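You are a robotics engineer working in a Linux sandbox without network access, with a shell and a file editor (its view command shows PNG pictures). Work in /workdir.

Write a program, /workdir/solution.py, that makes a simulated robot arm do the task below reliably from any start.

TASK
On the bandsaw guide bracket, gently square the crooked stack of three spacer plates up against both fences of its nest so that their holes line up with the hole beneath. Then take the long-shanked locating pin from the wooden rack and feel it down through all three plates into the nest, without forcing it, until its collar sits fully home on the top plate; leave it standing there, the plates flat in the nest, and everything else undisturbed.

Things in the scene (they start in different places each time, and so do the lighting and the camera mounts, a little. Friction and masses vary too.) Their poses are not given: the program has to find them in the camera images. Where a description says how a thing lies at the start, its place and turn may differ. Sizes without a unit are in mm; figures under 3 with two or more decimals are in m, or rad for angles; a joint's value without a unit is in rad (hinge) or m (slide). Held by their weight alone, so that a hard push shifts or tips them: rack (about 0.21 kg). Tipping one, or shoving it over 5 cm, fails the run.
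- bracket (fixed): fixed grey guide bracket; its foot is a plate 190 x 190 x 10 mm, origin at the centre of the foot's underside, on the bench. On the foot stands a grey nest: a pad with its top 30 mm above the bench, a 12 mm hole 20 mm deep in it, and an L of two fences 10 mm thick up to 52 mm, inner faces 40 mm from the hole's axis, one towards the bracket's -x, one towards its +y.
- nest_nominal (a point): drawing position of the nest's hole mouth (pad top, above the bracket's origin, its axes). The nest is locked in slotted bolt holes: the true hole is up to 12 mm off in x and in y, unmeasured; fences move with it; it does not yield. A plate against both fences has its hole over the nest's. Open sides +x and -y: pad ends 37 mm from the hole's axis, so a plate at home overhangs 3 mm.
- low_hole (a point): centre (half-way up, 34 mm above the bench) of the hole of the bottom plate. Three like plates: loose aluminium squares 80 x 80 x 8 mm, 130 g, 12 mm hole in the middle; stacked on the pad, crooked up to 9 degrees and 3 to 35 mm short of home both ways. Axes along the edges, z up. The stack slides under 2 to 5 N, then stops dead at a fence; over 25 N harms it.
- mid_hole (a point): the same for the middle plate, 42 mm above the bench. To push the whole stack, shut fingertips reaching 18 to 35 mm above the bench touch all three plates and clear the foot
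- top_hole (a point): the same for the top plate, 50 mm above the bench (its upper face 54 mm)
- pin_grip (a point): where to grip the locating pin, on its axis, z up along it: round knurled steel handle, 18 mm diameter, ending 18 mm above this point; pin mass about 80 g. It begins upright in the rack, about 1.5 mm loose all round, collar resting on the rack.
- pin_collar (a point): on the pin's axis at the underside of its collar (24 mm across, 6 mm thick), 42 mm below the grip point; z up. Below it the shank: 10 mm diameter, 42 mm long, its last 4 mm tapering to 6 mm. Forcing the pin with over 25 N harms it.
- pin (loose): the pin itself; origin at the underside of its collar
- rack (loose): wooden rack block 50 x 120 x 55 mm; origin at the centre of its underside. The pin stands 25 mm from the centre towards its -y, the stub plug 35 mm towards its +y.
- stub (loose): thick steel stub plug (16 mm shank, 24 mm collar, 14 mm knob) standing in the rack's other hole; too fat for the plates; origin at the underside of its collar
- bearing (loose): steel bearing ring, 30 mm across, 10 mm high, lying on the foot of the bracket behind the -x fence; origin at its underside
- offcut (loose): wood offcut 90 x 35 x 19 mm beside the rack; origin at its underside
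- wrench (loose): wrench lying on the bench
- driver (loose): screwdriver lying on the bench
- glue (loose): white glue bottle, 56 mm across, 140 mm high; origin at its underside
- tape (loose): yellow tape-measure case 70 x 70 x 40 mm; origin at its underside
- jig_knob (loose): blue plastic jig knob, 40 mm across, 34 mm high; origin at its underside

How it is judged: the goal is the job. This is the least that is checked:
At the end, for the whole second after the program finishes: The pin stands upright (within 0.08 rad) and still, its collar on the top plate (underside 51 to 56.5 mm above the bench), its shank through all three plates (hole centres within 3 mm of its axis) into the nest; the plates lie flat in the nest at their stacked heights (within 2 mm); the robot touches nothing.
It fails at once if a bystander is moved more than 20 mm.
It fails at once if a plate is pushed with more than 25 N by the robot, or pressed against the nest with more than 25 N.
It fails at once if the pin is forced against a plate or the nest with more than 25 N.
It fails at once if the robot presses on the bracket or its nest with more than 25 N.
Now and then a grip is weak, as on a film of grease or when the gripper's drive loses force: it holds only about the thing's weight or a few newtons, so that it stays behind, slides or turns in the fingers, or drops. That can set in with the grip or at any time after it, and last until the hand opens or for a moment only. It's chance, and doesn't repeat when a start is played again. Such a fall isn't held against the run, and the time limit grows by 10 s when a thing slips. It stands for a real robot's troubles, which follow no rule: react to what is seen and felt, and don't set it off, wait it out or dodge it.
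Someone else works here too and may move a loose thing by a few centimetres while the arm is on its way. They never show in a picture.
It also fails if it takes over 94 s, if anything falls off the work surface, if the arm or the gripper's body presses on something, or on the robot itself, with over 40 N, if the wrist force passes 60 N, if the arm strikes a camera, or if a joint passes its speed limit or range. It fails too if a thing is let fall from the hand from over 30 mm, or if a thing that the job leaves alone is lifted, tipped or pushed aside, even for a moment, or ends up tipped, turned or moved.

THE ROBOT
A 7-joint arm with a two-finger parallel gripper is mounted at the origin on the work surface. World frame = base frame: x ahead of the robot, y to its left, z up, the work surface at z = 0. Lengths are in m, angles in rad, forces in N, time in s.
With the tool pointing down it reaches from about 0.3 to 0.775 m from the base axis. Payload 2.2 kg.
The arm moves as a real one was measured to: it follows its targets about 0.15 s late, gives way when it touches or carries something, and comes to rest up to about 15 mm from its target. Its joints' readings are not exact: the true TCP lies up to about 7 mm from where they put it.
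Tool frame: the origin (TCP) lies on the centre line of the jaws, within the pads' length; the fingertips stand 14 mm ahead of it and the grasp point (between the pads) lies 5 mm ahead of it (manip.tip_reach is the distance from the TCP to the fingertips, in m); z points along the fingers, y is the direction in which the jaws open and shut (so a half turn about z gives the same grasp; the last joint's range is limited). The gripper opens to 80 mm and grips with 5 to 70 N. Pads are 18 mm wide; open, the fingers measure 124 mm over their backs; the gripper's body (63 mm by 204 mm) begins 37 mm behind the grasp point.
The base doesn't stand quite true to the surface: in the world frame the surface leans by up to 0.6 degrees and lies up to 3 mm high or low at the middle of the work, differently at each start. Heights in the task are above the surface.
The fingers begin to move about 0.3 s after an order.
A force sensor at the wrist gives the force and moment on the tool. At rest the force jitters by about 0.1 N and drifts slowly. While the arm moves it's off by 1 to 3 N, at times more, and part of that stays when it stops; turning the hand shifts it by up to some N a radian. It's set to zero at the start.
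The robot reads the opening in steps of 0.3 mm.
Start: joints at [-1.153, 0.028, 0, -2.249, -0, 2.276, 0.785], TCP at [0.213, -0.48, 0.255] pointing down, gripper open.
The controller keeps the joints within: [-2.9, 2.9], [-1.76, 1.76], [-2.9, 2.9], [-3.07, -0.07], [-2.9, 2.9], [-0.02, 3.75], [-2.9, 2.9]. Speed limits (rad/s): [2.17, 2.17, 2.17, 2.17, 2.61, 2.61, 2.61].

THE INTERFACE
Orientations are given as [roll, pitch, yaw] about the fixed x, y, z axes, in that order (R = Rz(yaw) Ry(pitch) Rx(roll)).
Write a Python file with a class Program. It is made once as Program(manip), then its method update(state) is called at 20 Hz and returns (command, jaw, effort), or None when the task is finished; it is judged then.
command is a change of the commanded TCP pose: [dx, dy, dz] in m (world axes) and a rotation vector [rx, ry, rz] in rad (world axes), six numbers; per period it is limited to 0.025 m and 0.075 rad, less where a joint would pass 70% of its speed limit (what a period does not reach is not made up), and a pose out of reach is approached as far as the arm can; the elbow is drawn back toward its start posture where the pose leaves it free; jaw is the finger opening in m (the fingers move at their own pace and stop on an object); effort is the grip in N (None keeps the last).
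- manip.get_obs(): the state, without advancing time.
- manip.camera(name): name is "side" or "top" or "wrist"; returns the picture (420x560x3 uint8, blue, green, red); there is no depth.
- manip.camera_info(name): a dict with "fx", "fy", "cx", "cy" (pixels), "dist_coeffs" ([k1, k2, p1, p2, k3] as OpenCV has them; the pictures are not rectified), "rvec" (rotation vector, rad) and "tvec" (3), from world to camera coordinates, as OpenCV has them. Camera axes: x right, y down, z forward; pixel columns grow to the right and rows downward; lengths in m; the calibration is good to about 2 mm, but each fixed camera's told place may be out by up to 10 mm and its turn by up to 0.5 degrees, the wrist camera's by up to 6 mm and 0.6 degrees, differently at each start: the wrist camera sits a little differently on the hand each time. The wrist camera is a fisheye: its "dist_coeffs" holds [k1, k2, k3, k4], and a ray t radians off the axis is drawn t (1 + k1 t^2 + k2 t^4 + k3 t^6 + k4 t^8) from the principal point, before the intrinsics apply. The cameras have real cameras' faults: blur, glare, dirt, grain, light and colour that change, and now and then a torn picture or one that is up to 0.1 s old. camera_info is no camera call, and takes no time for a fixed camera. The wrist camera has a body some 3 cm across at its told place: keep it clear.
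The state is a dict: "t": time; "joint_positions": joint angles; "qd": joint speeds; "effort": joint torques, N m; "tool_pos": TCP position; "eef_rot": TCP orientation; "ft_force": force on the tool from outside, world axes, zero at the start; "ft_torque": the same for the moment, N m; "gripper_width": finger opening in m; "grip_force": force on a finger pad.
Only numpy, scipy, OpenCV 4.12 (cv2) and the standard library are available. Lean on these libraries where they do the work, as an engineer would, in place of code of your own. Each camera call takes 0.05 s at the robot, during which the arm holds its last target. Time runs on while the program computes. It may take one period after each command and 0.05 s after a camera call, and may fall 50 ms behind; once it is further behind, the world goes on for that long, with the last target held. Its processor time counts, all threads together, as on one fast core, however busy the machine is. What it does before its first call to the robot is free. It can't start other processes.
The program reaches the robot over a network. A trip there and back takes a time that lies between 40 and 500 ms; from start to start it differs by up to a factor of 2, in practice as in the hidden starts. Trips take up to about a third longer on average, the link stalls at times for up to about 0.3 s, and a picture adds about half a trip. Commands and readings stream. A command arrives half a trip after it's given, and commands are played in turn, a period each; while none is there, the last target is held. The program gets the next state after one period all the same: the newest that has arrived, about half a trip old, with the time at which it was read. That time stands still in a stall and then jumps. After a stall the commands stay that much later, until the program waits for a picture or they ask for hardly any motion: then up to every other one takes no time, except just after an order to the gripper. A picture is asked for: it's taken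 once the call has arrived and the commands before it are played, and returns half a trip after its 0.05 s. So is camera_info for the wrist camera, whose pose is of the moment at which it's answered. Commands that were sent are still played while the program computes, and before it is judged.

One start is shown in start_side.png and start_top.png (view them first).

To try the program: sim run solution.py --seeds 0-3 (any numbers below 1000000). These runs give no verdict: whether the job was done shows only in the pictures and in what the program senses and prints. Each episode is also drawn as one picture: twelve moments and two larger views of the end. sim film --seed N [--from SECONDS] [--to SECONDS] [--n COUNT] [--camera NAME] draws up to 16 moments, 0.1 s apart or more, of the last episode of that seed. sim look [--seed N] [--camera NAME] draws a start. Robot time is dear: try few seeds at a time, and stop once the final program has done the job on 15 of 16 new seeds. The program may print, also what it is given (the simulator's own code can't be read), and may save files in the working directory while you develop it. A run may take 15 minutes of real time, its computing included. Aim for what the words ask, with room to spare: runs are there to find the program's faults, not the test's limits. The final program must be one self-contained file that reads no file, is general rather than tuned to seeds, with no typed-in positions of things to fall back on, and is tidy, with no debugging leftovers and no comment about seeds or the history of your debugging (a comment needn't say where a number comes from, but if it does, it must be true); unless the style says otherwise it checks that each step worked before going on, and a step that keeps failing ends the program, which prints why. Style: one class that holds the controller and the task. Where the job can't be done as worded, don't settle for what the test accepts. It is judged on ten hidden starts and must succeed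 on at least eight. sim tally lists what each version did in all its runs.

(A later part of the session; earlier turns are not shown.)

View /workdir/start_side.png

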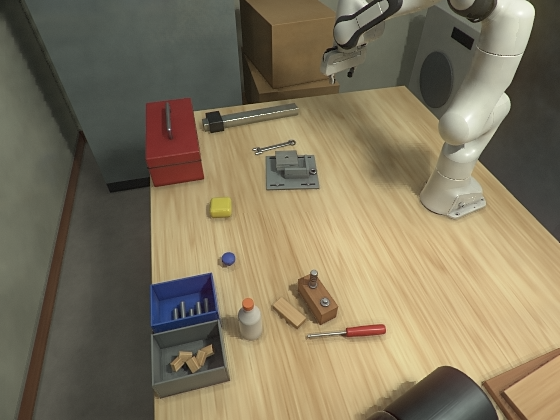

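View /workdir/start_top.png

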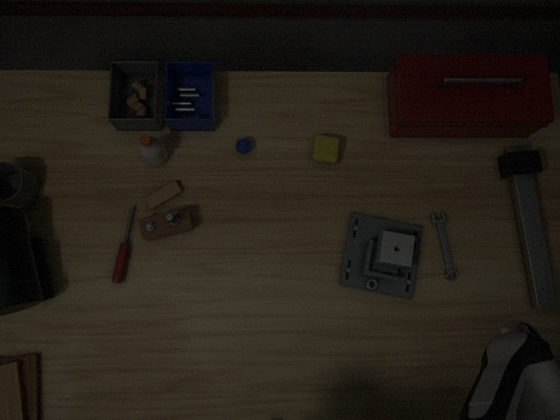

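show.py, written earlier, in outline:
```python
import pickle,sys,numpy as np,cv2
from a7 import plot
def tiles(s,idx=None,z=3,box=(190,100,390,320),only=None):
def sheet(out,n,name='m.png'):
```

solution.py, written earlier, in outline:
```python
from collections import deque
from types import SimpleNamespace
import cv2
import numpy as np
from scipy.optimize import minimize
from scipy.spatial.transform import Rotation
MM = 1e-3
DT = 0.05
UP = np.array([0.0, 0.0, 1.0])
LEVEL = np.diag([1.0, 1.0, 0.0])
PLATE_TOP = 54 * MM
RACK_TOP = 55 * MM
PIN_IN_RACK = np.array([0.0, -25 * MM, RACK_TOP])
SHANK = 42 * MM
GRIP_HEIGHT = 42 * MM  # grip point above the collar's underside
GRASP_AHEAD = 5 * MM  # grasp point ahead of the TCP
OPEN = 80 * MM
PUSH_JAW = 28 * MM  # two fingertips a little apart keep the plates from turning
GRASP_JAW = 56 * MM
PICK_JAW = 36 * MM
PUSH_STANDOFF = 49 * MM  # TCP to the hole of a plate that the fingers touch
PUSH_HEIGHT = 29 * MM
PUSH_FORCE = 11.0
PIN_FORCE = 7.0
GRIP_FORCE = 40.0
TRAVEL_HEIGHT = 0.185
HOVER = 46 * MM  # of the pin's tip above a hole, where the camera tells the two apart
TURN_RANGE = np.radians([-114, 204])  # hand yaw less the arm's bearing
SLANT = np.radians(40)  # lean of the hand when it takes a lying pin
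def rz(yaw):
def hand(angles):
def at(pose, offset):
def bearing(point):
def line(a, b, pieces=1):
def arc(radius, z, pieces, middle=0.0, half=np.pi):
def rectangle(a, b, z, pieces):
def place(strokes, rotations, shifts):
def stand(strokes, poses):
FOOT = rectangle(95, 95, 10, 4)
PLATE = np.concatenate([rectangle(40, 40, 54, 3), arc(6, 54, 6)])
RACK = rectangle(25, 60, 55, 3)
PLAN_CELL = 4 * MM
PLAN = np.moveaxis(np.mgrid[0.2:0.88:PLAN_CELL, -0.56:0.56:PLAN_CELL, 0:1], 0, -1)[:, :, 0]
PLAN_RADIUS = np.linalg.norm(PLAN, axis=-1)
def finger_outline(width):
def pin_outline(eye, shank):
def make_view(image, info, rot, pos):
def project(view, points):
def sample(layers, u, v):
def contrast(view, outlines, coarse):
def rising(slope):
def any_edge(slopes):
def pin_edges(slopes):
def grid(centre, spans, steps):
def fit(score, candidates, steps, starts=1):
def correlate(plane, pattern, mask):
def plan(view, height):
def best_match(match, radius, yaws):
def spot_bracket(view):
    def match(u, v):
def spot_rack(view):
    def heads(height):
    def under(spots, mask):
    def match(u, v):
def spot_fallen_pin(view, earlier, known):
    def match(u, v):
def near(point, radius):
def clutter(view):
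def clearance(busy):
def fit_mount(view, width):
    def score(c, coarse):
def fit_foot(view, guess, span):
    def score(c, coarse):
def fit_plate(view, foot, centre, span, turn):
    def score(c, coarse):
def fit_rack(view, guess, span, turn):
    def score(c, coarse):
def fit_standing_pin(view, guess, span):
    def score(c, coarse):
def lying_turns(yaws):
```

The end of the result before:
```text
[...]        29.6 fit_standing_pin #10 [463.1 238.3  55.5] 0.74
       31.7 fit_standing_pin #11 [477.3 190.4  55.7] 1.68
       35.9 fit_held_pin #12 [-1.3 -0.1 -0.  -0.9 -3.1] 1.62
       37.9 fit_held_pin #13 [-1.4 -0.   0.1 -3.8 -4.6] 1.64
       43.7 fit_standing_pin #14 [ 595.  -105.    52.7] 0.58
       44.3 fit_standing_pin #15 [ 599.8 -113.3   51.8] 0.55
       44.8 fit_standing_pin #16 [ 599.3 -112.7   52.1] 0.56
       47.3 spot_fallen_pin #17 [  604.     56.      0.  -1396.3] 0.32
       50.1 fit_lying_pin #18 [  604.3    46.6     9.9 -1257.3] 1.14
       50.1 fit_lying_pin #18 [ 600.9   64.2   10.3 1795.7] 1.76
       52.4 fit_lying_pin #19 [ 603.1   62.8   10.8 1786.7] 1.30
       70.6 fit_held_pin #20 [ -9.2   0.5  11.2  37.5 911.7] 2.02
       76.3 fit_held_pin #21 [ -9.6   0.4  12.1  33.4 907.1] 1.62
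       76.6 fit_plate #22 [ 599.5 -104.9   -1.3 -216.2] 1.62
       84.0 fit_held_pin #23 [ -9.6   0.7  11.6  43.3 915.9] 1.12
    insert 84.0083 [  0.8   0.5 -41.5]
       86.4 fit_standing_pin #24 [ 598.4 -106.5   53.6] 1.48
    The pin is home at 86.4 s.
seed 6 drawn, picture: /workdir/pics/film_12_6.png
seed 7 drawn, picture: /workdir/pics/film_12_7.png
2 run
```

```bash
cd /workdir; python3 -c "
from show import *
b=(200,130,380,320)
sheet(tiles(6,[8,14,18,19],z=3,box=b)+tiles(7,[18,19,20,21,23,24],z=3,box=b),4)
cv2.imwrite('m2.png',np.vstack([trace(6,0,50),trace(7,38,90)]))
"; sim film --seed 7 --from 50 --to 87 --n 12
```

View /workdir/m.png

View /workdir/m2.png

View /workdir/pics/film_12_7.png

```text
picture: /workdir/pics/part_0_7.png
```

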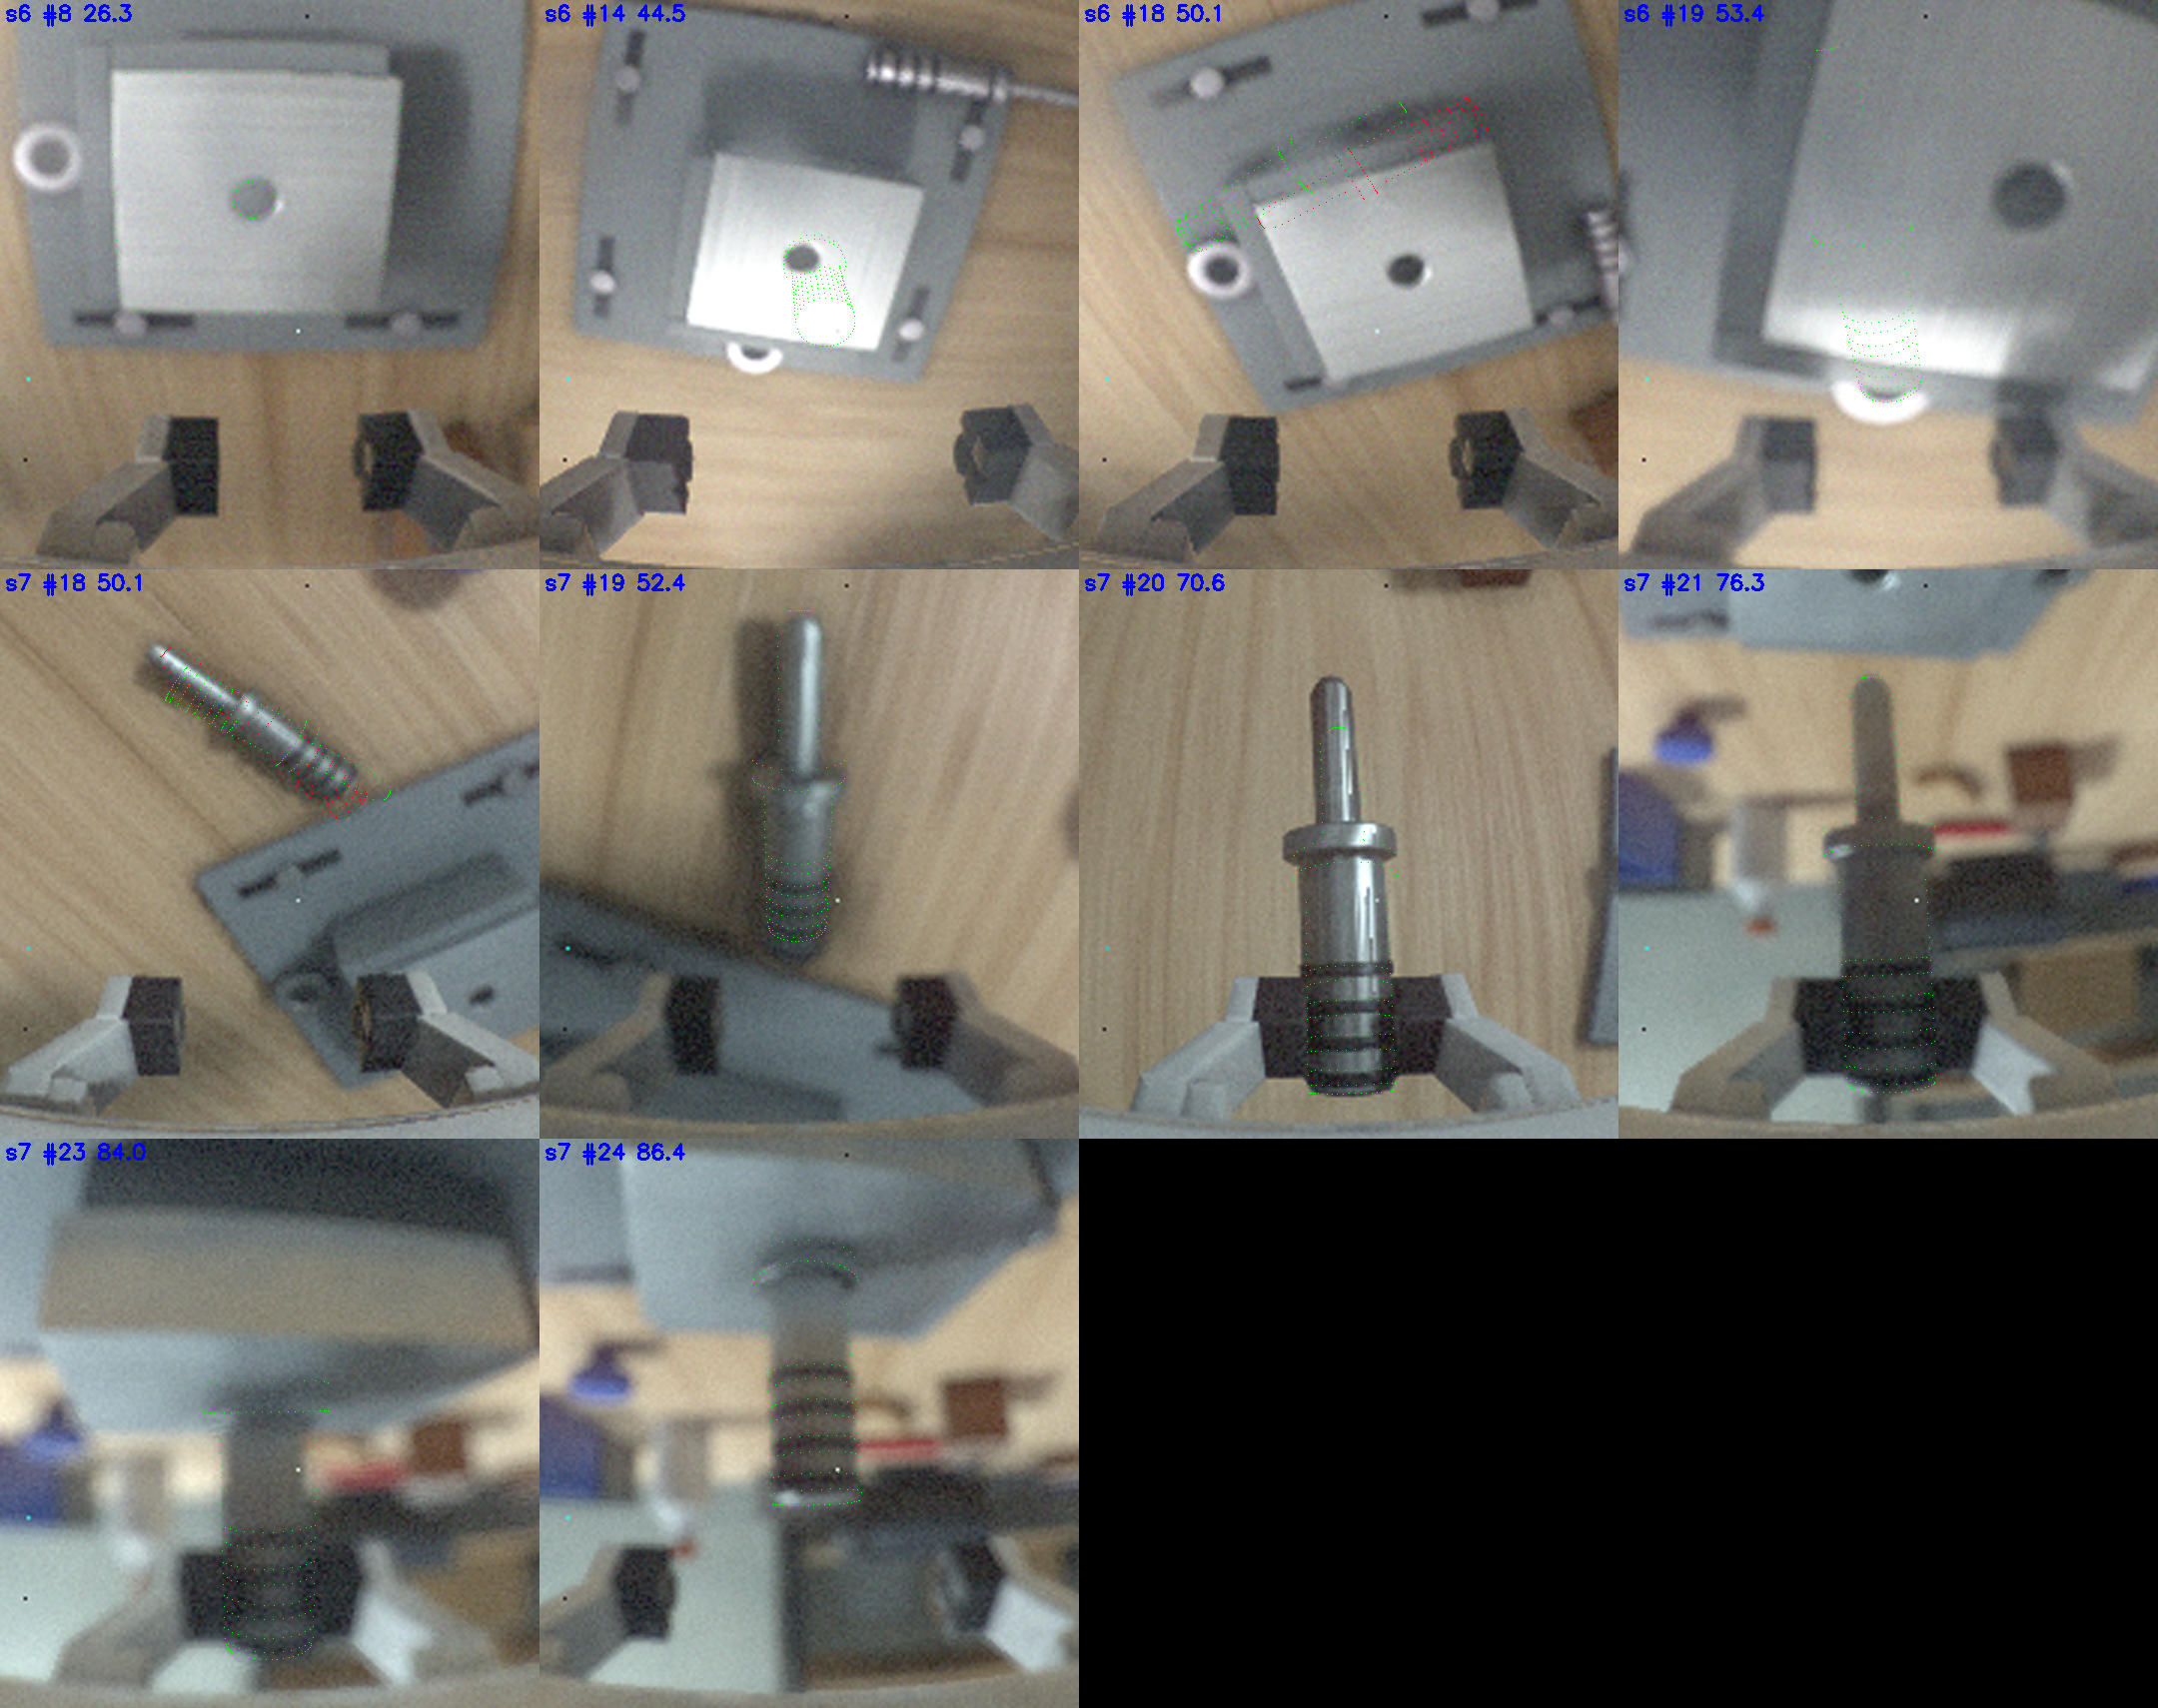

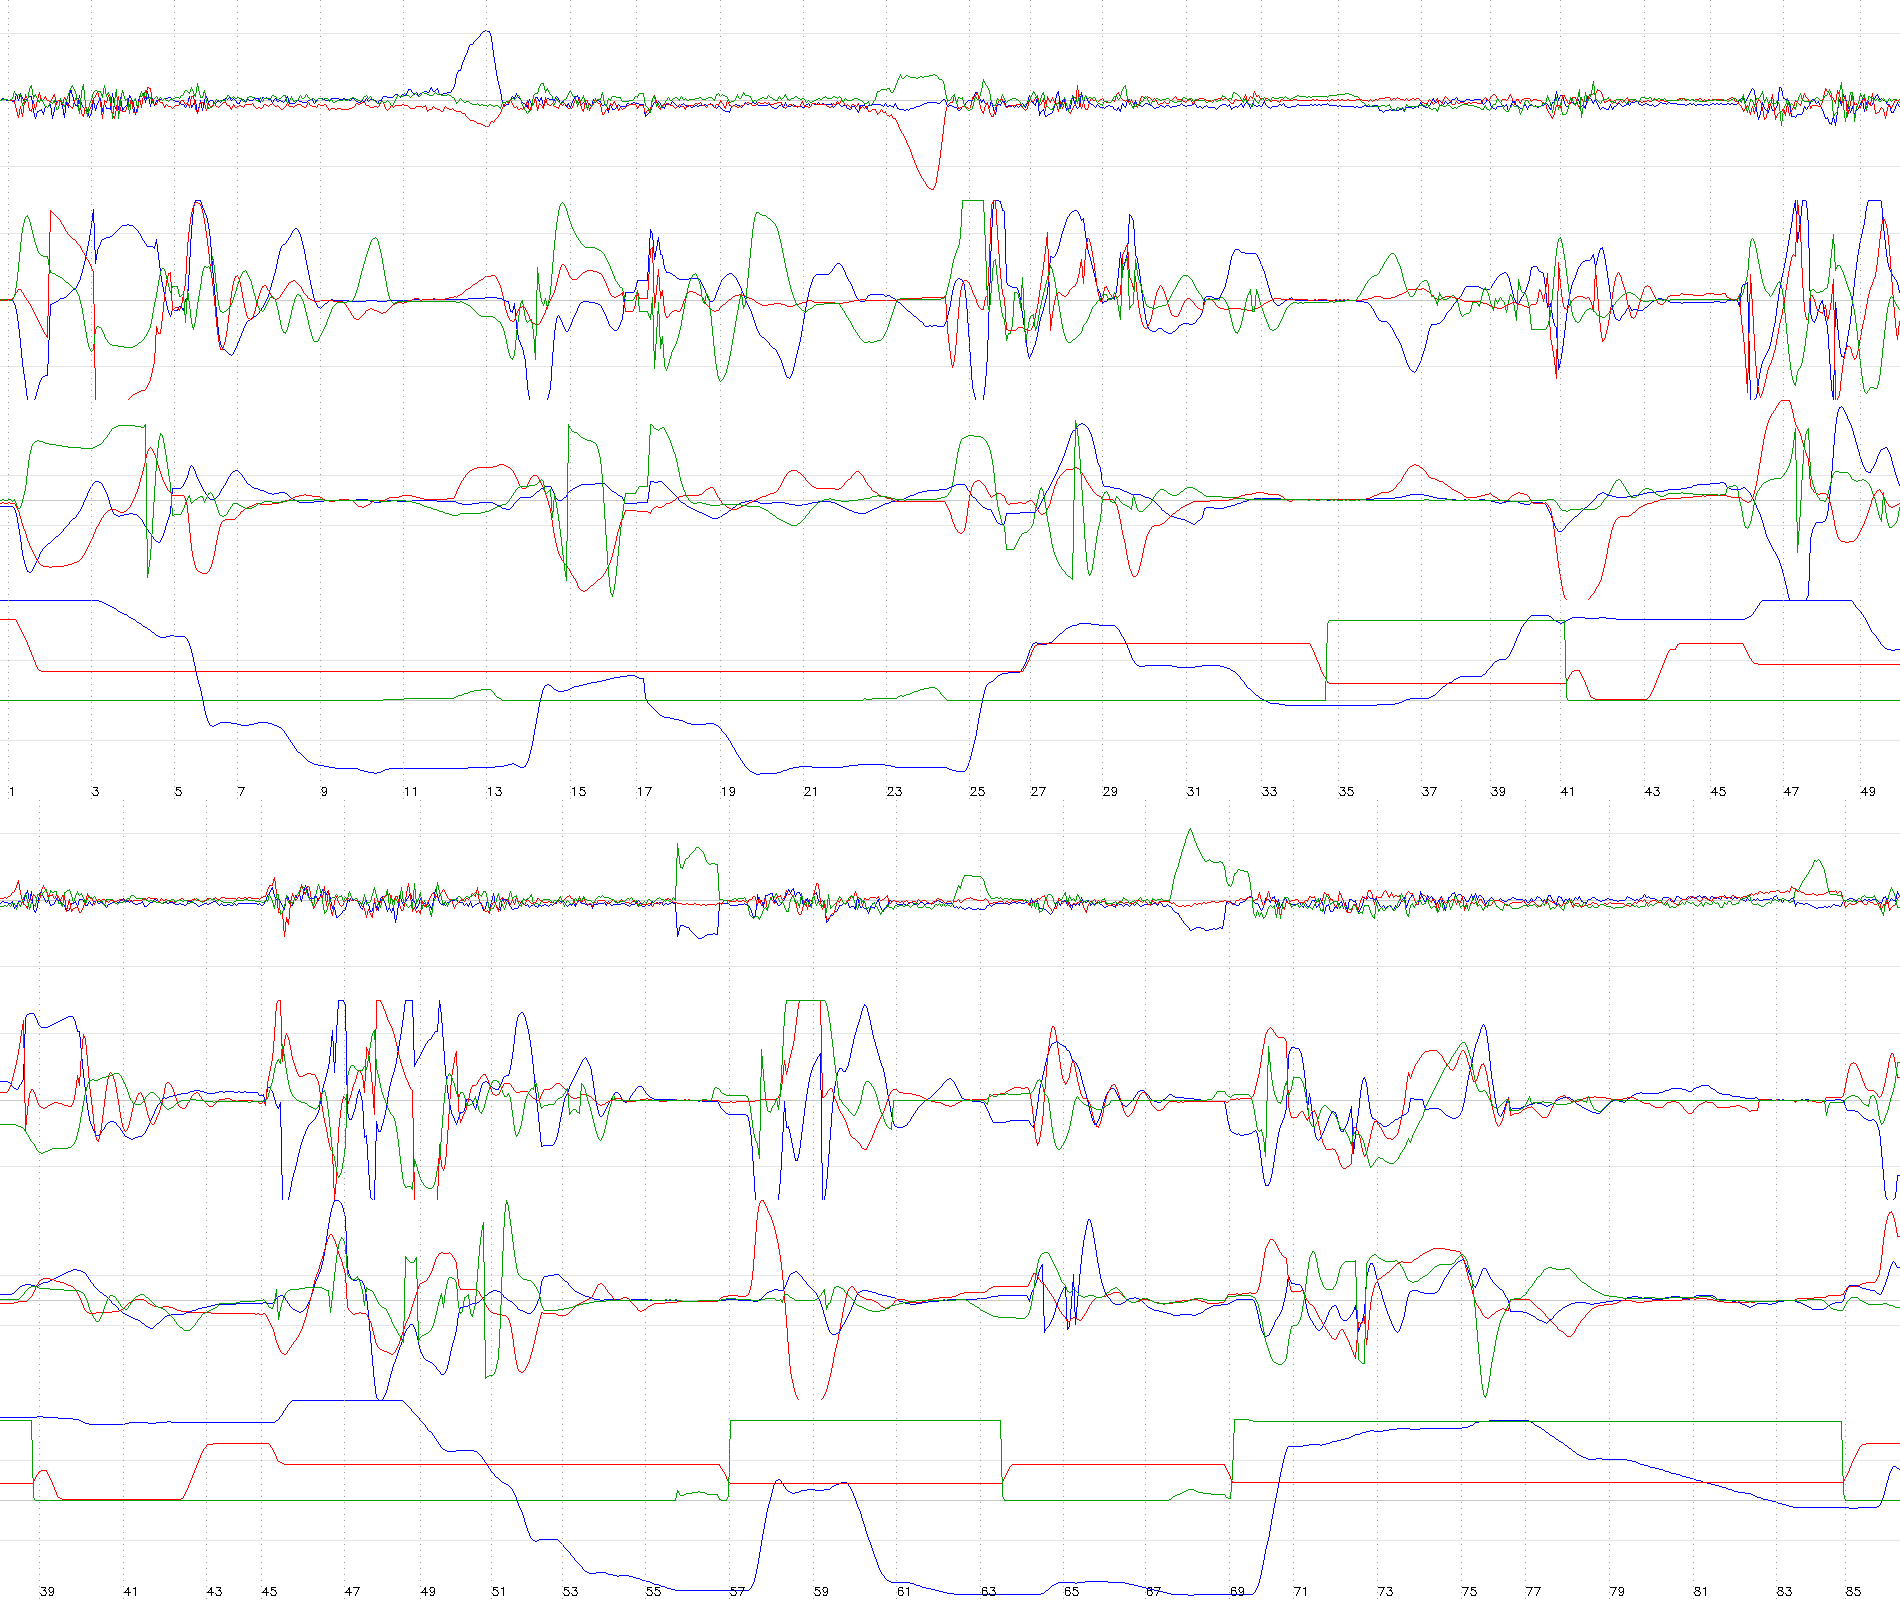

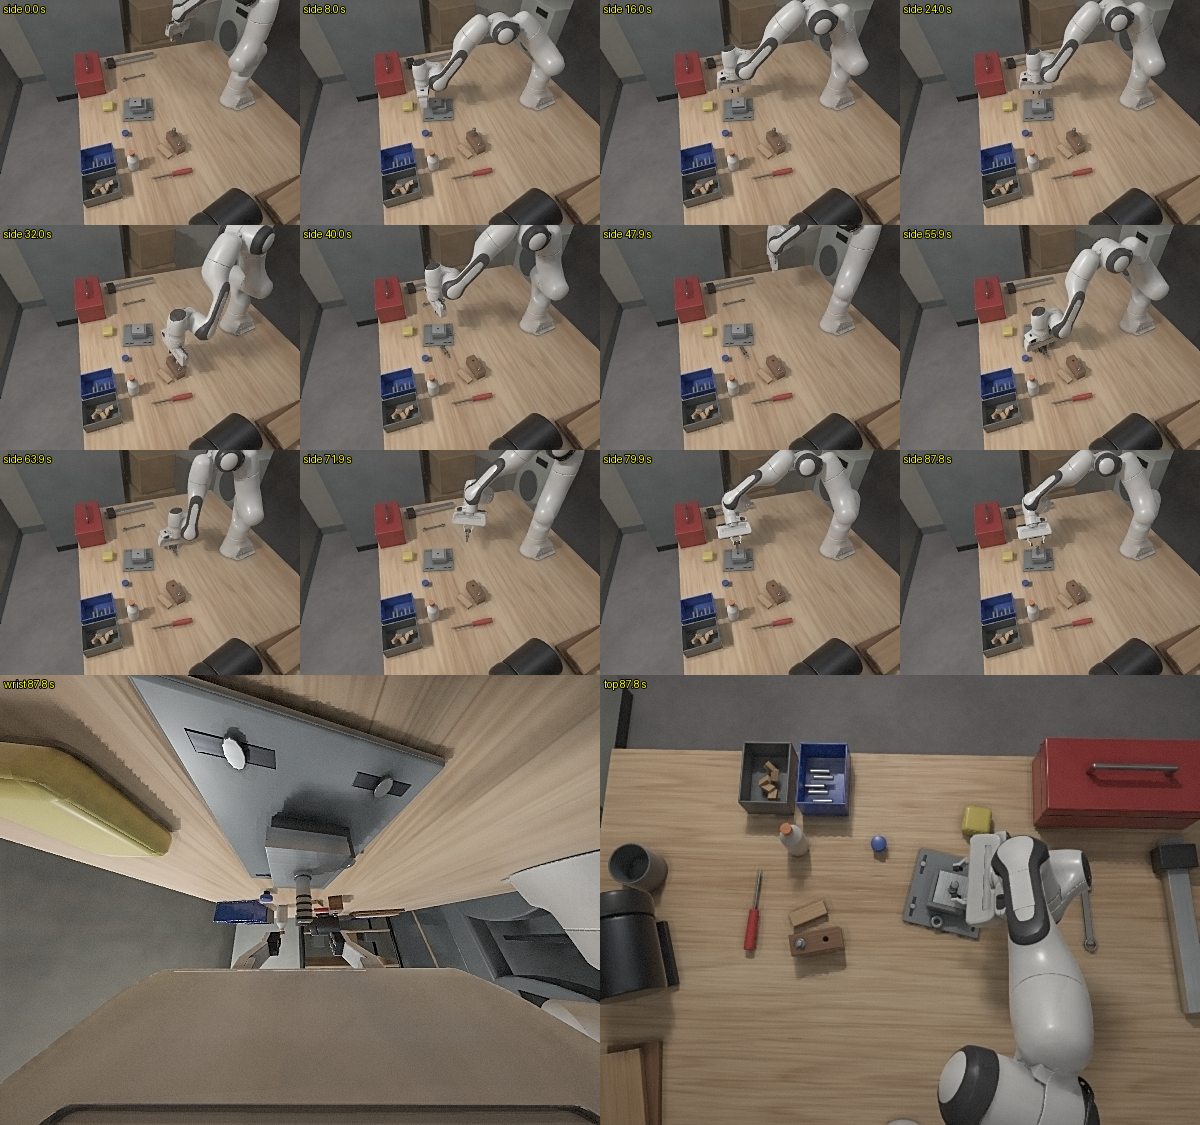

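```bash
cd /workdir; cat > a12.py <<'E'
import pickle,numpy as np
from solution import *
np.set_printoptions(precision=1,suppress=True,linewidth=200)
log=pickle.load(open('d/s6.pkl','rb'))[0]
for l in [l for l in log if 16.3<l[0]['t']<21][::2]: print('%.2f'%l[0]['t'],l[1]*1e3,l[0]['tool_pos']*1e3,l[3][:3]*1e3,l[4][:3]*1e3)
for s in range(8):
    log,pics,fits=pickle.load(open(f'd/s{s}.pkl','rb'))
    for f in fits:
        if f[0]=='fit_standing_pin':
            v=make_view(*pics[f[1]][:4]); c,sc=fit_standing_pin(v,*f[4]); k=contrast(v,(pin_outline(v.pos-c,False)+c)[None],False)
            print(s,f[1],'%.2f ring %.2f bands %.3f'%(sc,rising(-2*k[:,:16,0])[0],np.minimum(-k[0,:8,0],-k[0,8:16,0]).mean()),end=' | ')
    print()
E
python3 a12.py
```

```text
16.34 [507.4  96.7 133.4] [508.5  96.4 133.3] [-2.3  1.   2.9] [ 0.5 -0.9 -0.1]
16.82 [504.9  91.4 125.6] [507.   98.  134.1] [-2.1  0.8  2.9] [ 0.6 -0.9 -0. ]
16.93 [500.2  81.4 110.7] [507.   97.9 134. ] [-2.   0.7  2.9] [ 0.6 -0.8  0. ]
17.02 [495.6  71.4  95.8] [505.9  96.  132.7] [-1.9  0.7  3. ] [1.5 0.6 0.7]
17.05 [493.9  67.9  90.6] [505.1  94.8 131.7] [-1.9  0.7  2.9] [ 1.5  0.1 -0.9]
17.23 [493.9  67.9  90.6] [494.5  78.  113. ] [-1.9  0.7  2.9] [ 1.5  0.1 -0.9]
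17.32 [493.1  66.2  88.1] [492.5  72.5 104.4] [-1.7  0.8  2.9] [ 5.3  3.8 -1.4]
17.43 [492.9  65.8  87.4] [492.5  72.  101. ] [-1.3  1.   2.6] [ 3.  -0.5 -5.1]
17.52 [492.9  65.8  87.4] [490.9  69.1  96. ] [-0.5  1.2  2.4] [ 4.7  2.3 -0.2]
17.62 [492.9  65.8  87.4] [490.6  67.2  93.3] [0.3 1.3 1.6] [ 3.4  0.7 -2.7]
17.73 [492.9  65.8  87.4] [490.8  67.1  92.7] [0.9 1.1 0.3] [ 2.1 -1.3 -5.3]
17.82 [492.9  65.8  87.4] [490.9  66.8  91.7] [ 1.5  0.8 -0.9] [ 2.  -1.  -4.3]
17.93 [492.9  65.8  87.4] [491.1  66.6  90.8] [ 1.9  0.6 -1.9] [ 1.8 -0.8 -3.4]
18.02 [492.9  65.8  87.4] [491.3  66.6  89.9] [ 2.3  0.3 -2.6] [ 1.6 -0.8 -2.4]
18.12 [492.9  65.8  87.4] [491.4  66.   88.3] [ 2.8  0.2 -2.9] [ 1.6 -0.2 -0.9]
18.23 [492.9  65.8  87.4] [491.3  65.3  86.7] [ 3.2  0.3 -2.8] [1.6 0.5 0.7]
18.32 [492.9  65.8  87.1] [491.3  65.1  85.7] [ 3.6  0.5 -2.4] [1.6 0.6 1.7]
18.43 [492.9  65.8  85.6] [491.3  65.2  85.4] [ 4.   0.6 -1.9] [1.6 0.5 2. ]
18.52 [492.9  65.8  82.1] [491.5  65.4  85.5] [ 4.4  0.7 -1.5] [1.5 0.3 1.1]
18.62 [492.9  65.8  77.4] [492.1  65.8  85.9] [ 4.6  0.7 -1.6] [ 0.8 -0.1 -0.3]
18.73 [492.9  65.8  72.4] [492.8  66.3  86.3] [ 4.7  0.6 -1.5] [ 0.1 -0.5  0.3]
18.82 [492.9  65.8  67.4] [493.   66.6  86.4] [ 4.7  0.5 -1.8] [-0.1 -0.8 -2.3]
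18.93 [492.9  65.8  62.4] [492.5  66.6  85. ] [ 4.7  0.3 -2.7] [ 0.5 -0.8 -5.1]
19.02 [492.9  65.8  57.4] [491.7  66.4  81. ] [ 4.9  0.2 -4. ] [ 1.2 -0.6 -6.1]
19.12 [492.9  65.8  52.4] [491.1  66.1  75.5] [ 5.3  0.1 -5.2] [ 1.8 -0.3 -5.6]
19.23 [492.9  65.8  47.7] [490.9  65.7  69.3] [ 5.7  0.1 -6.2] [ 2.   0.  -4.4]
19.32 [492.9  65.8  44.2] [491.1  65.5  62.7] [ 6.1  0.1 -6.9] [ 1.9  0.3 -2.7]
19.43 [492.9  65.8  42.7] [491.4  65.4  55.8] [ 6.5  0.2 -7.2] [ 1.5  0.4 -0.9]
19.52 [492.9  65.8  42.4] [492.1  65.4  49.4] [ 6.7  0.3 -7.1] [0.8 0.4 0.6]
19.62 [492.9  65.8  42.4] [492.8  65.5  43.6] [ 6.8  0.4 -7.2] [ 0.1  0.3 -0.3]
19.73 [492.9  65.8  42.4] [493.6  65.6  38.9] [ 6.6  0.4 -6.6] [-0.7  0.1  3.5]
19.82 [492.9  65.8  42.4] [494.5  65.8  36.3] [ 6.3  0.4 -5.2] [-1.6 -0.1  6.1]
19.93 [492.9  65.8  42.4] [495.3  66.1  35.9] [ 5.7  0.4 -3.6] [-2.4 -0.3  6.5]
20.02 [492.9  65.8  42.4] [495.7  66.2  36.1] [ 5.   0.3 -2.1] [-2.8 -0.4  6.3]
20.12 [492.9  65.8  42.4] [495.9  66.2  36.2] [ 4.2  0.2 -0.5] [-3.  -0.4  6.2]
20.23 [492.9  65.8  42.4] [496.3  66.1  36.4] [3.3 0.1 1.1] [-3.4 -0.3  6. ]
20.32 [492.9  65.8  42.4] [496.6  66.1  36.7] [ 2.4 -0.   2.6] [-3.7 -0.3  5.7]
20.43 [492.9  65.8  42.4] [497.1  66.1  37.7] [ 1.3 -0.1  3.9] [-4.2 -0.3  4.8]
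20.52 [492.9  65.8  42.4] [498.   66.1  39.1] [ 0.1 -0.2  4.8] [-5.1 -0.4  3.3]
20.62 [492.9  65.8  42.4] [498.7  66.2  40.5] [-1.4 -0.3  5.4] [-5.8 -0.5  1.9]
20.73 [492.9  65.8  42.4] [498.6  66.2  41.7] [-2.9 -0.4  5.7] [-5.6 -0.5  0.7]
20.82 [492.9  65.8  42.4] [497.5  66.1  42.5] [-4.1 -0.5  5.7] [-4.6 -0.4 -0.1]
20.93 [492.9  65.8  42.4] [495.9  66.   43.1] [-5.  -0.6  5.6] [-3.  -0.3 -0.7]
0 11 1.65 ring 0.60 bands -0.006 | 0 11 1.05 ring 0.47 bands -0.023 | 0 12 1.83 ring 1.42 bands 0.026 | 0 19 0.85 ring 0.34 bands -0.029 | 
1 11 1.47 ring 0.60 bands -0.013 | 1 11 1.30 ring 0.88 bands -0.040 | 1 12 1.73 ring 1.13 bands 0.016 | 1 19 1.21 ring 1.02 bands -0.002 | 
2 9 1.52 ring 0.63 bands -0.013 | 2 9 0.92 ring 0.56 bands -0.018 | 2 10 1.72 ring 1.08 bands 0.016 | 2 10 0.71 ring 0.44 bands -0.012 | 2 11 1.80 ring 1.64 bands 0.032 | 2 16 1.07 ring 1.35 bands 0.024 | 
3 9 1.59 ring 0.66 bands -0.019 | 3 9 1.16 ring 0.45 bands -0.022 | 3 10 1.67 ring 1.17 bands 0.018 | 3 10 0.78 ring 0.48 bands -0.014 | 3 11 1.75 ring 1.75 bands 0.038 | 3 12 1.60 ring 0.69 bands -0.016 | 3 12 1.11 ring 0.47 bands -0.022 | 3 13 1.67 ring 1.19 bands 0.017 | 3 13 0.72 ring 0.46 bands -0.018 | 3 14 1.81 ring 1.77 bands 0.039 | 3 19 1.26 ring 1.20 bands 0.018 | 
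4 9 1.86 ring 0.98 bands -0.038 | 4 9 1.32 ring 0.68 bands -0.046 | 4 10 1.86 ring 1.37 bands 0.023 | 4 10 0.97 ring 0.39 bands -0.012 | 4 11 2.11 ring 2.08 bands 0.057 | 4 16 1.19 ring 1.33 bands 0.018 | 
5 9 1.67 ring 0.73 bands -0.019 | 5 9 1.38 ring 0.88 bands -0.059 | 5 10 1.70 ring 1.07 bands 0.012 | 5 10 1.20 ring 0.78 bands -0.041 | 5 11 1.85 ring 1.90 bands 0.043 | 5 16 1.21 ring 1.13 bands 0.009 | 
6 9 1.49 ring 0.69 bands -0.017 | 6 9 1.05 ring 0.67 bands -0.039 | 6 10 1.58 ring 1.56 bands 0.034 | 6 10 0.82 ring 0.72 bands -0.028 | 6 11 1.82 ring 2.22 bands 0.075 | 6 14 0.92 ring 0.46 bands -0.036 | 6 15 0.94 ring 0.47 bands -0.036 | 6 16 0.94 ring 0.50 bands -0.038 | 
7 9 1.52 ring 0.56 bands -0.011 | 7 9 1.15 ring 0.47 bands -0.021 | 7 10 1.64 ring 1.11 bands 0.017 | 7 10 0.74 ring 0.66 bands -0.023 | 7 11 1.68 ring 1.72 bands 0.041 | 7 14 0.58 ring 0.14 bands -0.004 | 7 15 0.55 ring 0.30 bands -0.019 | 7 16 0.56 ring 0.32 bands -0.018 | 7 24 1.48 ring 1.90 bands 0.043 |
```

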